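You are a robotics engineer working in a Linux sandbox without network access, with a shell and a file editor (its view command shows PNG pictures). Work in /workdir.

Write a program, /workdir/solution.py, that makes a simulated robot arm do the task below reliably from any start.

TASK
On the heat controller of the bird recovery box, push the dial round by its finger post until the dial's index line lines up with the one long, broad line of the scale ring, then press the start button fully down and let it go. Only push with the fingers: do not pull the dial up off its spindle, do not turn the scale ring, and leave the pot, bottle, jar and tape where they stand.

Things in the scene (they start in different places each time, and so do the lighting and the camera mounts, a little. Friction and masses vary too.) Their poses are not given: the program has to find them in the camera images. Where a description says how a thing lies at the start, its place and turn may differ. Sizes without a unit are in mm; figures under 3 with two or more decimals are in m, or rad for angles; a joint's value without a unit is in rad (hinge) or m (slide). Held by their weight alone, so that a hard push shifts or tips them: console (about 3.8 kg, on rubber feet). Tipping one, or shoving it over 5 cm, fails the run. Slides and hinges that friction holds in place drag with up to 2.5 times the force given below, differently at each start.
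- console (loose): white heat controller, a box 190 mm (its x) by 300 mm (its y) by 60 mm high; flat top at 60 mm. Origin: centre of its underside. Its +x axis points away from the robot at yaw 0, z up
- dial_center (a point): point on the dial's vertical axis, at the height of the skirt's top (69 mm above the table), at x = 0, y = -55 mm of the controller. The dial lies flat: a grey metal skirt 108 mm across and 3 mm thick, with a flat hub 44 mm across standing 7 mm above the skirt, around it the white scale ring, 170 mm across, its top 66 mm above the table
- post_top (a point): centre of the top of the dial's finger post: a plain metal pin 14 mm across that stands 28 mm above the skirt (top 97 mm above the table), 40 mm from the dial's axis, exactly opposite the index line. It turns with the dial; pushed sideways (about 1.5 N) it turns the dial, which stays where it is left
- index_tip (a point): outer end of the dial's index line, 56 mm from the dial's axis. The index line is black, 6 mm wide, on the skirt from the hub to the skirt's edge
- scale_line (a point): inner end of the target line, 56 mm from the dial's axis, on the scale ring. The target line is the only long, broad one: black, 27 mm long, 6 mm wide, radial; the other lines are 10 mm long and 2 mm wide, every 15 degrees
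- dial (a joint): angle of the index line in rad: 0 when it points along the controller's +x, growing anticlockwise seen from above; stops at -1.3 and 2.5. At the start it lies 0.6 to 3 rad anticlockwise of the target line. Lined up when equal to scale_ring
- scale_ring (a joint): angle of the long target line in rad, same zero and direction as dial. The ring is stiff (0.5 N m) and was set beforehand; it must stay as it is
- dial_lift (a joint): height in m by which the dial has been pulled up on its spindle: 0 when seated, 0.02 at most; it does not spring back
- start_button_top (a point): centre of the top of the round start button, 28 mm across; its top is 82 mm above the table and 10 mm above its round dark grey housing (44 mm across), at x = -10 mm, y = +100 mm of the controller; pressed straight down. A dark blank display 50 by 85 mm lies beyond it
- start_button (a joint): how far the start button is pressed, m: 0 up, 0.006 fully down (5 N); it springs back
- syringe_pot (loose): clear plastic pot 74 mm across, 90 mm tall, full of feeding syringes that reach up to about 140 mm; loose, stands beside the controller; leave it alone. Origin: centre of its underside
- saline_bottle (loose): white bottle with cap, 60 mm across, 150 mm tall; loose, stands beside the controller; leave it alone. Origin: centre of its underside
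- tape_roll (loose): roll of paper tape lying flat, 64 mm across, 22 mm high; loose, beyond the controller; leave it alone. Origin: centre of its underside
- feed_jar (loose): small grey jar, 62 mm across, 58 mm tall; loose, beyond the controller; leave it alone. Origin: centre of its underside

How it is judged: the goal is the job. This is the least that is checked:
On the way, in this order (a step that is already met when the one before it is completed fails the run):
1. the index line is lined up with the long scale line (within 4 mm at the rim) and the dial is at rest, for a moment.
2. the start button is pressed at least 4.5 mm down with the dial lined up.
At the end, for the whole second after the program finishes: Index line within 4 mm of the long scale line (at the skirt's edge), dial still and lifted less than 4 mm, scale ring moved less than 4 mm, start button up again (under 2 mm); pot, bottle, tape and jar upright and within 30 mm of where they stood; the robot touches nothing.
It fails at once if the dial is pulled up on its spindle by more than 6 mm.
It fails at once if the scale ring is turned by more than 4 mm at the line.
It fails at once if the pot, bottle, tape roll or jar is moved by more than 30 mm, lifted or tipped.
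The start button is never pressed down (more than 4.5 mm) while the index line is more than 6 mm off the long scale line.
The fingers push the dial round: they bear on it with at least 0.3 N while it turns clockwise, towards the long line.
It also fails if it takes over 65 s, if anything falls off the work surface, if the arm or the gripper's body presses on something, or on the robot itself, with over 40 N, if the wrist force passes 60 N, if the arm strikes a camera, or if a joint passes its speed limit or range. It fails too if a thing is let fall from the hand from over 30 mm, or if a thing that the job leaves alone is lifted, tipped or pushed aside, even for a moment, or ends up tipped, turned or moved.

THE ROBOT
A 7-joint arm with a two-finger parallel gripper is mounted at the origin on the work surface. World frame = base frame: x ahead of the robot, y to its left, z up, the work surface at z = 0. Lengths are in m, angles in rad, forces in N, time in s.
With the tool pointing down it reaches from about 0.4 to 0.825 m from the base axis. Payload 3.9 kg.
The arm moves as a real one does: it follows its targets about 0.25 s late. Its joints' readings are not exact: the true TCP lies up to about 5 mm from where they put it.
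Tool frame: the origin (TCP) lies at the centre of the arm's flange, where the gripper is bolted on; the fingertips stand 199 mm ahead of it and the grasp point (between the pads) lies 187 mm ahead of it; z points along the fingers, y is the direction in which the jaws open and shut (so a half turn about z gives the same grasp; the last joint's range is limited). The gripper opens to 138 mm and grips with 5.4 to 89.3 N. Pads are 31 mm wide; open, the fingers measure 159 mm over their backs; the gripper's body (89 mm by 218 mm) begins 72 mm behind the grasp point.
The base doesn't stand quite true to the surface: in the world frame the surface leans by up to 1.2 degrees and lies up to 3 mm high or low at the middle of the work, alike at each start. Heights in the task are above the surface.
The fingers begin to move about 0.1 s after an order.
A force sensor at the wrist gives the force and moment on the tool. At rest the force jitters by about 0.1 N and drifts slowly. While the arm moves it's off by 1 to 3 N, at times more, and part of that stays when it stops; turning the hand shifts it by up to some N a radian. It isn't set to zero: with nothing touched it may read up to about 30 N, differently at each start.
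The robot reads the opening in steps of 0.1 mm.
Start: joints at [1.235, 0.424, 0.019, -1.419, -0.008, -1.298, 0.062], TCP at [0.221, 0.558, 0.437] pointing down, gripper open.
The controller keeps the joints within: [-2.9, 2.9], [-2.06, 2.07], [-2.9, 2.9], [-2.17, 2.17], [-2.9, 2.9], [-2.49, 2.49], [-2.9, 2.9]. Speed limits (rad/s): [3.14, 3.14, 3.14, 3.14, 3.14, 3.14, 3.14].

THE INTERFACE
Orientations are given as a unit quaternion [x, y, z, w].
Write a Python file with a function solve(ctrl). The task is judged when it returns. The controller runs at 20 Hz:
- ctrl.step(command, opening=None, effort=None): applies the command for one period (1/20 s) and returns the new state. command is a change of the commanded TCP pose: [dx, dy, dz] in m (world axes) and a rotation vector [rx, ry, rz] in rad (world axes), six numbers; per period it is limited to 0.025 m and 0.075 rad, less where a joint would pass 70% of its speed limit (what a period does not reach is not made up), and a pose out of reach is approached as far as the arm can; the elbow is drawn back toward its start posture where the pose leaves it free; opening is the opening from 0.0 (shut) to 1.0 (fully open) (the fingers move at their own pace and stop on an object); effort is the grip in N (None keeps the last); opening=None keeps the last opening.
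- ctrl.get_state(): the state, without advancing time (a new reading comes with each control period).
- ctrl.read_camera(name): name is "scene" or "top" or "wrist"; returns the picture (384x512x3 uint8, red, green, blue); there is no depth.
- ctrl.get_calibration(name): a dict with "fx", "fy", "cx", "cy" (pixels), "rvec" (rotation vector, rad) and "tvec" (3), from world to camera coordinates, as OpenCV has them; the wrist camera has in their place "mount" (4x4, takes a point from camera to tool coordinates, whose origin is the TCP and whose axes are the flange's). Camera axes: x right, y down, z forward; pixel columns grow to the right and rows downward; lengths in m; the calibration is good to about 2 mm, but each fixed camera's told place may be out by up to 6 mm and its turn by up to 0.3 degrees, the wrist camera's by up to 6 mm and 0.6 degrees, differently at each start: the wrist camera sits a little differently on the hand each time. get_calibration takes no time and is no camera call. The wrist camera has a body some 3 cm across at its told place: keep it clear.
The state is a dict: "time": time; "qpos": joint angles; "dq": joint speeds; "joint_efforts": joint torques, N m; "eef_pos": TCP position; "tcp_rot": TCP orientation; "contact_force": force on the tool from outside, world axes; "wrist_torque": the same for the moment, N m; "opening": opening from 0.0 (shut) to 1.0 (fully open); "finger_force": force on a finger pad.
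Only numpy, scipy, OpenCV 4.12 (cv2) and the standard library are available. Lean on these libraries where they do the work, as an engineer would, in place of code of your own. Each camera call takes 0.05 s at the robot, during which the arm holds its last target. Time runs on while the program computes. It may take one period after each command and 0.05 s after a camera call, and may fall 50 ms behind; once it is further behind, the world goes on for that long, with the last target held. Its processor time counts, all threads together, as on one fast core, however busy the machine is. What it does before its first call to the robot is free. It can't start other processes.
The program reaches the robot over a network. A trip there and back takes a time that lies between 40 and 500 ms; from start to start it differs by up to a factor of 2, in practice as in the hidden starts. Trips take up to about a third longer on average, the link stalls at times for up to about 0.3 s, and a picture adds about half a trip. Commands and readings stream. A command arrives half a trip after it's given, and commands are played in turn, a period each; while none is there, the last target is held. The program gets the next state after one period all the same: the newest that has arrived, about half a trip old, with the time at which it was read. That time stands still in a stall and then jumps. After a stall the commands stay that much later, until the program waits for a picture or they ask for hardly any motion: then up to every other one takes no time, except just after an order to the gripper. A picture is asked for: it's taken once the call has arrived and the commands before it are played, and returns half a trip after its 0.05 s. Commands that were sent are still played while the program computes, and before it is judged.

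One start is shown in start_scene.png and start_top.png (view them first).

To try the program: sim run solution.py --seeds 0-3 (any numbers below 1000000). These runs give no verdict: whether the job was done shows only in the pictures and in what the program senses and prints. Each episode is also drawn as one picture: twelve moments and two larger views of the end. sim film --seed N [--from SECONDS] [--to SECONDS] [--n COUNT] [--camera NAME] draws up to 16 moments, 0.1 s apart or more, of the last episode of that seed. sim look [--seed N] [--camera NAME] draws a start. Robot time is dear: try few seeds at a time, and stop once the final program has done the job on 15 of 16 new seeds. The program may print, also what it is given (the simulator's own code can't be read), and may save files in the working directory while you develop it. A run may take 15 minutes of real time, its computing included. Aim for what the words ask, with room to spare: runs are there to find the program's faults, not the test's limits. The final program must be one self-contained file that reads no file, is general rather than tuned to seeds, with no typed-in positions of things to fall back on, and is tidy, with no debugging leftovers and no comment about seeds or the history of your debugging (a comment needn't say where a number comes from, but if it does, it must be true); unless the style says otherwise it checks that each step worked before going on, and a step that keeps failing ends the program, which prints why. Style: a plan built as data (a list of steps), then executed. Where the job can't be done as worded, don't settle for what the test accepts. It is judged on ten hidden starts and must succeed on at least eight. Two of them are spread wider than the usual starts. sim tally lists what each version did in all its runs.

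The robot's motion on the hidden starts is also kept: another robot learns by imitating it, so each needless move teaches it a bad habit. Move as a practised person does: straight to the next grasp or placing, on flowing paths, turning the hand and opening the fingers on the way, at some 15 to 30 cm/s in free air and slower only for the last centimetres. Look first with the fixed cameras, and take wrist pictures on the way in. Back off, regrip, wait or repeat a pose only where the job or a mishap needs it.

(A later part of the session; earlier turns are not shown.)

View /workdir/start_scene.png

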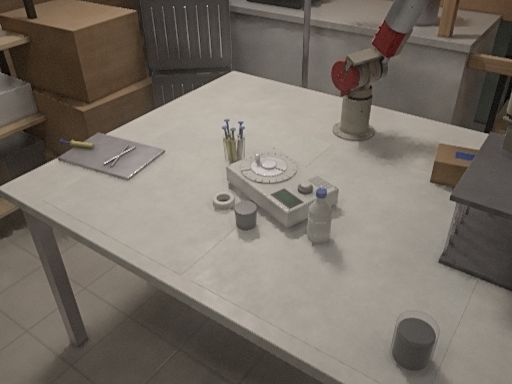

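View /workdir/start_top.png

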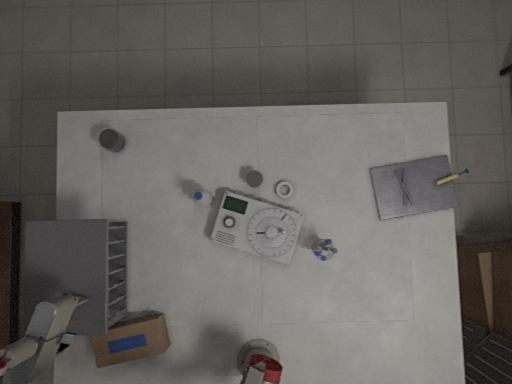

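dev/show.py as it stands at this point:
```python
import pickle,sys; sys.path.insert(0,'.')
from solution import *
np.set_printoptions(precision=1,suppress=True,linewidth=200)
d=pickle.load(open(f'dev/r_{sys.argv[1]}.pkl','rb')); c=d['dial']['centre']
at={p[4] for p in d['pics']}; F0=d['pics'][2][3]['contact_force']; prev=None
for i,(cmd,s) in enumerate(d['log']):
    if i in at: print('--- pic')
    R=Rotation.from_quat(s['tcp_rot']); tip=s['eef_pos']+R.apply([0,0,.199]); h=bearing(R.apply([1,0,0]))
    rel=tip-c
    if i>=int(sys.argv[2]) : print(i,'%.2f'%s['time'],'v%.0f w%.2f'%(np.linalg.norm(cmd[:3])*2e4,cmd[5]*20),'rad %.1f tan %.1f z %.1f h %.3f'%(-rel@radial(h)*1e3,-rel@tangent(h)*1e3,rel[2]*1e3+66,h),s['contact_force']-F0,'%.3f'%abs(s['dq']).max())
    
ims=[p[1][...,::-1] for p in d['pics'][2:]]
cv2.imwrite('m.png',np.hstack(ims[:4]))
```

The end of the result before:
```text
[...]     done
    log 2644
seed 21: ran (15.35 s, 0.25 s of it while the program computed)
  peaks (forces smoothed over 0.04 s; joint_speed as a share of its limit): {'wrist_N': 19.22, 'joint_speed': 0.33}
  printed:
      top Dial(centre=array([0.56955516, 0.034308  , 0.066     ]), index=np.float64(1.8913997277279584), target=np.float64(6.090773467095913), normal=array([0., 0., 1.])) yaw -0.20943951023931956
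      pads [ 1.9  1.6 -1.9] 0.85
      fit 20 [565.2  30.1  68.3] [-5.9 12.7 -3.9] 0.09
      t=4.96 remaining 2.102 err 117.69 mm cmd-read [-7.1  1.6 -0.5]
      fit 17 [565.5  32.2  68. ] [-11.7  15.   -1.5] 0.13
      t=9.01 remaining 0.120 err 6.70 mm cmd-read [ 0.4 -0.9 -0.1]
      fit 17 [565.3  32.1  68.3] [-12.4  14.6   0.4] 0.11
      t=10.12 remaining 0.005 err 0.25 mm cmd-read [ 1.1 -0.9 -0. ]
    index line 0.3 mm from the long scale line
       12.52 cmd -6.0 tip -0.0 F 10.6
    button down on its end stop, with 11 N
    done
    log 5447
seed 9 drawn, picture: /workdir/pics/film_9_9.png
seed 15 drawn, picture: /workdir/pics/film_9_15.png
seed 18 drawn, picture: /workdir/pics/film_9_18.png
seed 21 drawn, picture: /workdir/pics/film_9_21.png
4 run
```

```bash
cd /workdir; python3 dev/show.py 10424 105 | awk 'NR%2==1' ; echo; python3 dev/show.py 2644 80| awk 'NR%2==1'; python3 -c "
import cv2,numpy as np
cv2.imwrite('m.png',np.vstack([np.hstack([cv2.imread(f'pics/film_9_{s}.png')[675:] for s in r]) for r in ((9,15),(18,21))]))"
```

View /workdir/m.png

```text
--- pic
--- pic
107 6.28 v20 w0.01 rad 49.4 tan 29.6 z 137.2 h 2.469 [0.4 0.5 0.3] 0.015
109 6.38 v73 w0.03 rad 48.9 tan 30.3 z 137.1 h 2.470 [ 0.1  0.2 -0. ] 0.014
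111 6.48 v131 w0.04 rad 48.9 tan 30.8 z 137.2 h 2.471 [0.5 0.2 0.3] 0.034
113 6.58 v128 w0.01 rad 49.8 tan 32.3 z 136.9 h 2.472 [0.7 0.9 1.1] 0.114
115 6.68 v95 w0.00 rad 48.3 tan 31.9 z 131.8 h 2.473 [0.7 0.9 0.1] 0.191
117 6.78 v78 w-0.00 rad 44.5 tan 29.8 z 124.6 h 2.474 [0.2 0.2 0.3] 0.222
119 6.88 v55 w0.00 rad 42.2 tan 28.4 z 114.9 h 2.477 [0.6 0.4 0.7] 0.239
121 6.98 v36 w-0.19 rad 41.0 tan 27.5 z 104.6 h 2.479 [-0.4  0.9  1. ] 0.205
123 7.08 v24 w-0.56 rad 40.3 tan 26.3 z 95.9 h 2.481 [ 1.1  0.3 -0.9] 0.148
125 7.17 v36 w-0.82 rad 39.6 tan 24.4 z 91.2 h 2.481 [0.5 0.  0.1] 0.096
127 7.28 v45 w-1.03 rad 39.4 tan 22.0 z 88.7 h 2.469 [ 0.4  0.3 -0.2] 0.170
129 7.38 v47 w-1.08 rad 39.6 tan 20.2 z 87.7 h 2.432 [0.7 0.9 1.3] 0.389
131 7.48 v47 w-1.08 rad 39.7 tan 20.5 z 87.6 h 2.372 [0.3 1.5 1.6] 0.579
133 7.58 v47 w-1.08 rad 39.4 tan 22.8 z 87.2 h 2.301 [0.4 1.6 1.5] 0.725
135 7.68 v47 w-1.08 rad 37.8 tan 25.8 z 87.5 h 2.210 [3.4 1.7 0.9] 0.777
137 7.78 v47 w-1.08 rad 37.8 tan 25.6 z 87.6 h 2.108 [3.6 0.6 0.1] 0.856
139 7.88 v47 w-1.08 rad 38.0 tan 24.9 z 87.7 h 2.011 [ 4.4  0.6 -0.5] 0.887
141 7.97 v47 w-1.08 rad 38.4 tan 24.1 z 87.6 h 1.903 [4.5 0.6 2.3] 0.901
143 8.08 v47 w-1.08 rad 38.9 tan 22.7 z 86.8 h 1.783 [4.4 0.7 3.2] 0.910
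145 8.18 v47 w-1.08 rad 39.0 tan 21.8 z 85.6 h 1.684 [ 3.1 -0.1  2.6] 0.921
147 8.28 v47 w-1.08 rad 39.1 tan 21.3 z 84.1 h 1.566 [ 3.5 -0.8  2.6] 0.929
149 8.38 v47 w-1.08 rad 39.4 tan 20.7 z 82.4 h 1.457 [ 3.3 -0.6  2. ] 0.941
151 8.48 v47 w-1.08 rad 39.9 tan 20.3 z 81.0 h 1.346 [ 3.  -0.5  2.8] 0.987
153 8.58 v43 w-0.98 rad 39.9 tan 20.4 z 80.8 h 1.232 [ 2.  -0.7  2.6] 0.967
155 8.68 v32 w-0.72 rad 39.8 tan 20.6 z 80.8 h 1.131 [ 3.2 -0.3  1.9] 0.948
157 8.78 v20 w-0.46 rad 39.7 tan 20.6 z 80.9 h 1.024 [ 2.9 -0.7  2.3] 0.945
159 8.88 v8 w-0.19 rad 39.6 tan 20.6 z 81.0 h 0.916 [ 3.7 -0.7  1.3] 0.853
161 8.98 v1 w-0.03 rad 39.5 tan 20.5 z 81.0 h 0.831 [ 2.8 -1.3  0.9] 0.701
163 9.07 v0 w0.00 rad 39.5 tan 20.4 z 81.0 h 0.772 [ 1.2 -1.4  1.7] 0.522
165 9.18 v0 w0.00 rad 39.5 tan 20.4 z 81.0 h 0.726 [ 2.  -0.9  2. ] 0.322
167 9.28 v0 w0.00 rad 40.2 tan 19.9 z 81.3 h 0.702 [ 2.1 -1.4 -0.5] 0.200
169 9.38 v0 w0.00 rad 40.9 tan 19.5 z 83.0 h 0.692 [ 1.2 -1.6 -0.8] 0.110
171 9.48 v0 w0.00 rad 40.6 tan 18.9 z 84.4 h 0.689 [ 1.4 -2.5 -0.6] 0.099
173 9.57 v0 w0.00 rad 40.2 tan 18.4 z 85.4 h 0.688 [ 1.  -2.6 -0.8] 0.101
175 9.68 v0 w0.00 rad 40.0 tan 17.7 z 86.1 h 0.688 [ 0.9 -2.4 -0.7] 0.093
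176 9.96 v3 w0.00 rad 39.9 tan 16.9 z 86.6 h 0.688 [ 1.3 -2.1 -0.6] 0.059
178 10.06 v9 w0.00 rad 39.9 tan 16.8 z 86.6 h 0.688 [ 1.1 -2.  -0.6] 0.029
180 10.15 v10 w0.00 rad 40.0 tan 16.7 z 86.6 h 0.689 [ 1.  -2.2 -0.7] 0.034
182 10.25 v6 w0.00 rad 40.0 tan 16.4 z 86.6 h 0.689 [ 1.1 -2.  -0.5] 0.047
184 10.35 v0 w0.00 rad 40.0 tan 16.1 z 86.6 h 0.689 [ 1.1 -2.4 -0.7] 0.057
186 10.44 v0 w0.00 rad 40.1 tan 15.5 z 86.6 h 0.689 [ 1.1 -2.3 -0.5] 0.062
188 10.56 v0 w0.00 rad 40.1 tan 14.8 z 86.6 h 0.689 [ 0.8 -2.1 -0.6] 0.061
190 10.65 v0 w0.00 rad 40.1 tan 14.5 z 86.6 h 0.689 [ 0.7 -2.5 -0.7] 0.062
191 10.93 v5 w0.00 rad 40.1 tan 14.1 z 86.6 h 0.693 [ 0.5 -2.7 -0. ] 0.041
193 11.03 v45 w0.00 rad 40.0 tan 14.0 z 86.7 h 0.695 [ 0.6 -2.5 -0. ] 0.040
195 11.13 v91 w0.00 rad 39.9 tan 14.1 z 86.7 h 0.693 [ 0.2 -2.6  0.3] 0.030
197 11.23 v104 w0.00 rad 39.6 tan 14.3 z 86.5 h 0.691 [ 0.6 -1.6  1. ] 0.052
199 11.32 v140 w0.00 rad 40.0 tan 14.3 z 86.1 h 0.690 [ 1.9 -0.9  0.6] 0.060
201 11.43 v201 w-0.00 rad 42.1 tan 14.6 z 90.6 h 0.687 [-0.  -0.9 -0.1] 0.222
203 11.53 v257 w0.00 rad 41.5 tan 15.6 z 100.1 h 0.687 [ 0.9 -2.1  0.5] 0.124
205 11.63 v280 w0.00 rad 38.7 tan 14.0 z 110.4 h 0.685 [-0.5 -2.9 -0.8] 0.180
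207 11.73 v280 w0.00 rad 31.8 tan 4.5 z 121.8 h 0.685 [ 0.6 -1.6  0.5] 0.258
209 11.83 v279 w0.00 rad 23.4 tan -15.0 z 127.5 h 0.686 [ 0.5 -0.4  1.6] 0.341
211 11.93 v250 w0.00 rad 16.2 tan -40.5 z 130.4 h 0.687 [-0.2 -0.4  1.1] 0.392
213 12.03 v191 w0.00 rad 6.2 tan -64.8 z 131.2 h 0.688 [ 0.2 -1.6  2. ] 0.425
215 12.12 v131 w0.00 rad -1.8 tan -85.9 z 129.6 h 0.689 [-0.3  1.1 -0.9] 0.426
217 12.12 v72 w0.00 rad -1.8 tan -85.9 z 129.6 h 0.689 [-0.3  1.1 -0.9] 0.426
219 12.33 v42 w0.00 rad -24.7 tan -136.1 z 117.2 h 0.702 [-0.   6.1  0.3] 0.274
221 12.43 v40 w0.00 rad -25.0 tan -143.3 z 111.1 h 0.698 [-0.1 -1.4  0.9] 0.188
223 12.53 v38 w0.00 rad -24.5 tan -147.8 z 105.7 h 0.692 [ 0.2 -1.1  0.4] 0.187
225 12.63 v15 w0.00 rad -25.9 tan -151.0 z 100.4 h 0.692 [ 0.8 -0.2  0.7] 0.156
227 12.73 v10 w0.00 rad -25.3 tan -152.6 z 93.7 h 0.690 [ 0.3 -1.7  0.1] 0.120
229 12.83 v10 w0.00 rad -24.8 tan -153.0 z 87.8 h 0.689 [ 0.4 -0.9 -0. ] 0.100
231 12.92 v10 w0.00 rad -24.4 tan -153.3 z 83.6 h 0.688 [ 0.3 -1.1  1. ] 0.078
233 13.03 v10 w0.00 rad -24.2 tan -153.4 z 80.2 h 0.688 [ 0.2 -0.5  2.5] 0.042
235 13.13 v10 w0.00 rad -24.2 tan -153.4 z 78.2 h 0.688 [-0.5 -1.1  4. ] 0.034
237 13.23 v10 w0.00 rad -24.2 tan -153.4 z 76.8 h 0.688 [-0.5 -1.5  4.5] 0.030
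239 13.33 v10 w0.00 rad -24.1 tan -153.4 z 75.5 h 0.688 [-0.8 -1.3  5.2] 0.028
241 13.42 v10 w0.00 rad -24.1 tan -153.4 z 75.2 h 0.688 [-1.8 -0.8  9.6] 0.017
243 13.53 v20 w0.00 rad -24.2 tan -153.4 z 75.0 h 0.688 [-3.1 -0.4 15.5] 0.018
245 13.63 v75 w0.00 rad -24.3 tan -153.4 z 74.9 h 0.689 [-4.1 -0.6 19.6] 0.016
247 13.73 v135 w0.00 rad -24.3 tan -153.4 z 74.8 h 0.689 [-5.  -0.6 23.7] 0.016
249 13.83 v183 w0.00 rad -24.3 tan -153.4 z 74.7 h 0.689 [-5.5 -0.7 25.5] 0.016
251 13.93 v159 w0.00 rad -24.3 tan -153.4 z 74.7 h 0.688 [-6.  -0.7 26.1] 0.013
253 14.03 v99 w0.00 rad -24.2 tan -153.4 z 75.1 h 0.689 [ 1.1 -1.1 10.3] 0.030
255 14.12 v39 w0.00 rad -23.4 tan -153.7 z 78.2 h 0.686 [3.8 1.1 2.2] 0.255
257 14.23 v3 w0.00 rad -17.3 tan -156.6 z 93.0 h 0.684 [-3.6 -1.2  1.5] 0.315
259 14.32 v0 w0.00 rad -18.0 tan -154.5 z 106.7 h 0.683 [ 0.7 -0.5  1.1] 0.231
261 14.43 v0 w0.00 rad -20.1 tan -153.6 z 121.3 h 0.684 [ 1.1 -0.8  1.6] 0.221
263 14.53 v0 w0.00 rad -21.9 tan -153.6 z 130.8 h 0.685 [ 1.4 -0.   1. ] 0.129
265 14.63 v0 w0.00 rad -22.7 tan -153.7 z 135.9 h 0.686 [ 0.6 -0.9  0.9] 0.064
267 14.73 v0 w0.00 rad -23.5 tan -154.0 z 138.3 h 0.687 [ 0.4 -0.7  0.7] 0.030
269 14.83 v0 w0.00 rad -24.1 tan -154.3 z 139.6 h 0.688 [ 0.1 -0.9  0.9] 0.015
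271 14.93 v0 w0.00 rad -24.7 tan -154.6 z 140.2 h 0.689 [ 0.6 -0.5  0.6] 0.013

--- pic
--- pic
82 5.03 v20 w0.01 rad 38.9 tan 33.3 z 134.7 h 1.274 [-0.1 -0.1 -0.4] 0.020
84 5.13 v74 w0.04 rad 39.0 tan 33.4 z 134.6 h 1.274 [-0.3 -0.2 -0.2] 0.018
86 5.22 v127 w0.04 rad 38.9 tan 33.5 z 134.6 h 1.274 [ 0.  -0.5 -0.3] 0.022
88 5.33 v118 w0.01 rad 39.0 tan 32.8 z 133.1 h 1.276 [ 0.7 -0.5  0.1] 0.098
90 5.42 v92 w-0.00 rad 39.4 tan 30.5 z 128.1 h 1.277 [-0.3  0.2 -0.1] 0.216
92 5.53 v72 w0.00 rad 40.4 tan 28.3 z 117.9 h 1.282 [-0.   0.7  0.3] 0.258
94 5.62 v50 w0.00 rad 40.6 tan 27.3 z 108.5 h 1.284 [-0.   0.2 -0.7] 0.249
96 5.73 v13 w-0.30 rad 40.4 tan 26.2 z 98.4 h 1.284 [ 0.8 -0.9 -0.8] 0.199
98 5.83 v24 w-0.55 rad 40.4 tan 23.7 z 92.9 h 1.284 [-0.2  0.2 -0.7] 0.133
100 5.93 v36 w-0.82 rad 40.7 tan 20.8 z 89.5 h 1.277 [-0.3 -0.7  0.1] 0.153
102 6.03 v45 w-1.03 rad 38.7 tan 20.2 z 87.8 h 1.258 [0.6 0.6 0.2] 0.227
104 6.13 v47 w-1.08 rad 38.0 tan 21.8 z 86.8 h 1.210 [ 1.8 -0.2  1.1] 0.525
106 6.23 v47 w-1.08 rad 37.8 tan 22.6 z 86.4 h 1.142 [ 3.2 -0.6  1.3] 0.718
108 6.33 v47 w-1.08 rad 37.8 tan 22.3 z 85.7 h 1.063 [ 1.7 -1.9  3.6] 0.844
110 6.43 v47 w-1.08 rad 37.8 tan 21.9 z 85.3 h 0.957 [ 1.8 -2.3  3.7] 0.934
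112 6.53 v47 w-1.08 rad 37.8 tan 21.7 z 85.3 h 0.854 [ 2.7 -2.3  2.9] 0.976
114 6.63 v33 w-1.05 rad 37.7 tan 21.6 z 85.4 h 0.749 [ 3.3 -2.9  3.4] 1.004
116 6.72 v29 w-0.87 rad 37.7 tan 21.6 z 85.4 h 0.652 [ 3.1 -2.   3. ] 1.019
118 6.83 v21 w-0.60 rad 37.5 tan 21.6 z 85.5 h 0.538 [ 1.8 -0.9  1.7] 1.002
120 6.93 v12 w-0.33 rad 37.1 tan 22.0 z 86.0 h 0.438 [ 2.1 -3.2 -1.6] 0.920
122 7.03 v3 w-0.09 rad 37.0 tan 21.4 z 86.7 h 0.357 [ 0.5 -3.1 -3.6] 0.772
124 7.13 v0 w-0.00 rad 37.0 tan 21.1 z 87.1 h 0.283 [ 1.  -1.7 -2.9] 0.538
126 7.22 v0 w0.00 rad 37.1 tan 20.8 z 87.1 h 0.242 [ 0.4 -1.9 -2.1] 0.340
128 7.33 v0 w0.00 rad 37.3 tan 20.2 z 87.1 h 0.213 [ 1.7 -3.3 -2.5] 0.189
130 7.43 v0 w0.00 rad 37.8 tan 18.2 z 86.9 h 0.190 [ 2.2 -1.9 -1.3] 0.145
132 7.53 v0 w0.00 rad 38.4 tan 18.0 z 87.0 h 0.179 [ 2.6 -1.5 -0.9] 0.025
--- pic
135 7.86 v6 w0.00 rad 39.7 tan 17.7 z 87.1 h 0.178 [ 2.8 -1.5 -0.1] 0.006
137 7.96 v10 w0.00 rad 39.8 tan 17.7 z 87.1 h 0.178 [ 2.8 -1.5 -0. ] 0.005
139 8.05 v10 w0.00 rad 39.9 tan 17.6 z 87.1 h 0.178 [ 2.8 -1.7  0. ] 0.006
141 8.14 v10 w0.00 rad 39.9 tan 17.2 z 87.1 h 0.179 [ 2.6 -1.1  0.2] 0.014
143 8.25 v4 w0.00 rad 40.0 tan 16.6 z 87.1 h 0.181 [ 2.5 -1.5 -0.2] 0.020
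145 8.35 v0 w0.00 rad 40.1 tan 15.9 z 87.1 h 0.181 [ 2.6 -1.6 -0.2] 0.025
147 8.46 v0 w0.00 rad 40.2 tan 15.2 z 87.1 h 0.181 [ 2.5 -1.6 -0.5] 0.017
149 8.56 v0 w0.00 rad 40.2 tan 14.8 z 87.2 h 0.181 [ 2.4 -1.7 -0.1] 0.011
--- pic
152 8.88 v20 w-0.00 rad 40.2 tan 14.4 z 87.2 h 0.180 [ 2.1 -1.8 -0. ] 0.004
154 8.97 v68 w-0.00 rad 40.2 tan 14.4 z 87.2 h 0.180 [ 2.1 -1.8  0. ] 0.001
156 9.08 v99 w-0.00 rad 40.2 tan 14.4 z 87.1 h 0.180 [ 2.1 -1.9  0.2] 0.006
158 9.18 v117 w0.00 rad 41.0 tan 14.6 z 87.1 h 0.182 [ 1.5  0.1 -0.4] 0.057
160 9.28 v168 w0.00 rad 43.9 tan 14.6 z 88.2 h 0.184 [ 0.6  0.8 -1.8] 0.168
162 9.38 v230 w0.00 rad 44.3 tan 16.6 z 95.6 h 0.182 [ 0.6 -0.8 -1.1] 0.173
164 9.48 v274 w0.00 rad 39.9 tan 16.3 z 105.4 h 0.180 [-0.1 -0.1  0.2] 0.247
166 9.58 v280 w-0.00 rad 32.8 tan 9.2 z 114.6 h 0.178 [ 0.6 -0.3  0.8] 0.383
168 9.68 v280 w0.00 rad 24.4 tan -2.1 z 121.7 h 0.174 [ 1.3 -0.7  0.4] 0.479
170 9.78 v275 w0.00 rad 11.8 tan -20.2 z 127.6 h 0.174 [-0.8  1.8  0.7] 0.517
172 9.88 v236 w0.00 rad -4.0 tan -40.2 z 130.6 h 0.174 [0.4 0.4 1.3] 0.519
174 9.98 v175 w0.00 rad -19.8 tan -61.5 z 130.4 h 0.175 [1.9 0.8 0.2] 0.495
176 10.08 v115 w0.00 rad -35.5 tan -82.6 z 127.3 h 0.177 [2.2 1.1 1.2] 0.430
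178 10.18 v60 w0.00 rad -48.4 tan -101.1 z 122.1 h 0.181 [0.3 0.  0.9] 0.346
180 10.28 v40 w0.00 rad -61.8 tan -120.4 z 113.0 h 0.190 [ 0.1  2.5 -0.3] 0.247
182 10.38 v40 w0.00 rad -68.6 tan -128.1 z 103.3 h 0.187 [ 0.3  0.5 -0.3] 0.178
184 10.48 v35 w0.00 rad -71.5 tan -133.7 z 95.2 h 0.187 [ 1.1  0.8 -0.3] 0.124
186 10.57 v11 w0.00 rad -73.9 tan -135.5 z 90.3 h 0.184 [ 0.4  0.8 -0.3] 0.105
188 10.68 v10 w0.00 rad -76.8 tan -136.9 z 85.9 h 0.182 [1.2 0.5 0.7] 0.171
190 10.78 v10 w0.00 rad -77.1 tan -137.0 z 81.7 h 0.180 [ 1.3  0.6 -0.6] 0.086
192 10.88 v10 w0.00 rad -75.9 tan -136.7 z 78.8 h 0.179 [1.1 0.9 2.7] 0.076
194 10.98 v10 w0.00 rad -75.9 tan -136.7 z 76.8 h 0.180 [1.  1.1 2.4] 0.074
196 11.07 v10 w0.00 rad -75.9 tan -136.6 z 75.5 h 0.180 [2.1 1.3 3.7] 0.067
198 11.18 v10 w0.00 rad -75.9 tan -136.6 z 74.2 h 0.180 [2.6 1.3 4.5] 0.061
200 11.28 v10 w0.00 rad -76.0 tan -136.5 z 73.5 h 0.181 [2.4 2.1 8.8] 0.055
202 11.38 v20 w0.00 rad -76.0 tan -136.5 z 73.3 h 0.181 [ 0.7  2.4 17.6] 0.052
204 11.48 v75 w0.00 rad -76.0 tan -136.5 z 73.1 h 0.181 [ 0.8  2.9 23.1] 0.050
206 11.58 v135 w0.00 rad -76.0 tan -136.5 z 73.0 h 0.181 [ 0.8  3.1 26.9] 0.047
208 11.68 v182 w0.00 rad -76.0 tan -136.5 z 73.1 h 0.181 [ 0.8  3.3 25.2] 0.044
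210 11.78 v156 w0.00 rad -75.8 tan -136.5 z 73.8 h 0.181 [5.  2.9 3.5] 0.077
212 11.88 v96 w0.00 rad -68.3 tan -135.0 z 79.9 h 0.180 [-0.1  0.8 -1.7] 0.385
214 11.98 v37 w0.00 rad -63.8 tan -134.3 z 93.2 h 0.178 [ 0.4 -0.1  0.7] 0.338
216 12.08 v3 w0.00 rad -67.1 tan -134.5 z 107.6 h 0.179 [1.4 0.3 0.4] 0.228
218 12.18 v0 w0.00 rad -68.7 tan -134.8 z 119.0 h 0.179 [ 0.9  0.8 -0.7] 0.239
220 12.28 v0 w0.00 rad -70.7 tan -135.3 z 128.5 h 0.180 [0.5 0.3 0.1] 0.125
222 12.38 v0 w0.00 rad -71.9 tan -135.7 z 134.1 h 0.180 [0.3 0.6 0.1] 0.061
224 12.48 v0 w0.00 rad -72.5 tan -135.9 z 136.6 h 0.180 [0.2 0.8 0.3] 0.042
226 12.58 v0 w0.00 rad -73.0 tan -136.0 z 137.9 h 0.181 [ 0.6  0.4 -0.5] 0.041
```

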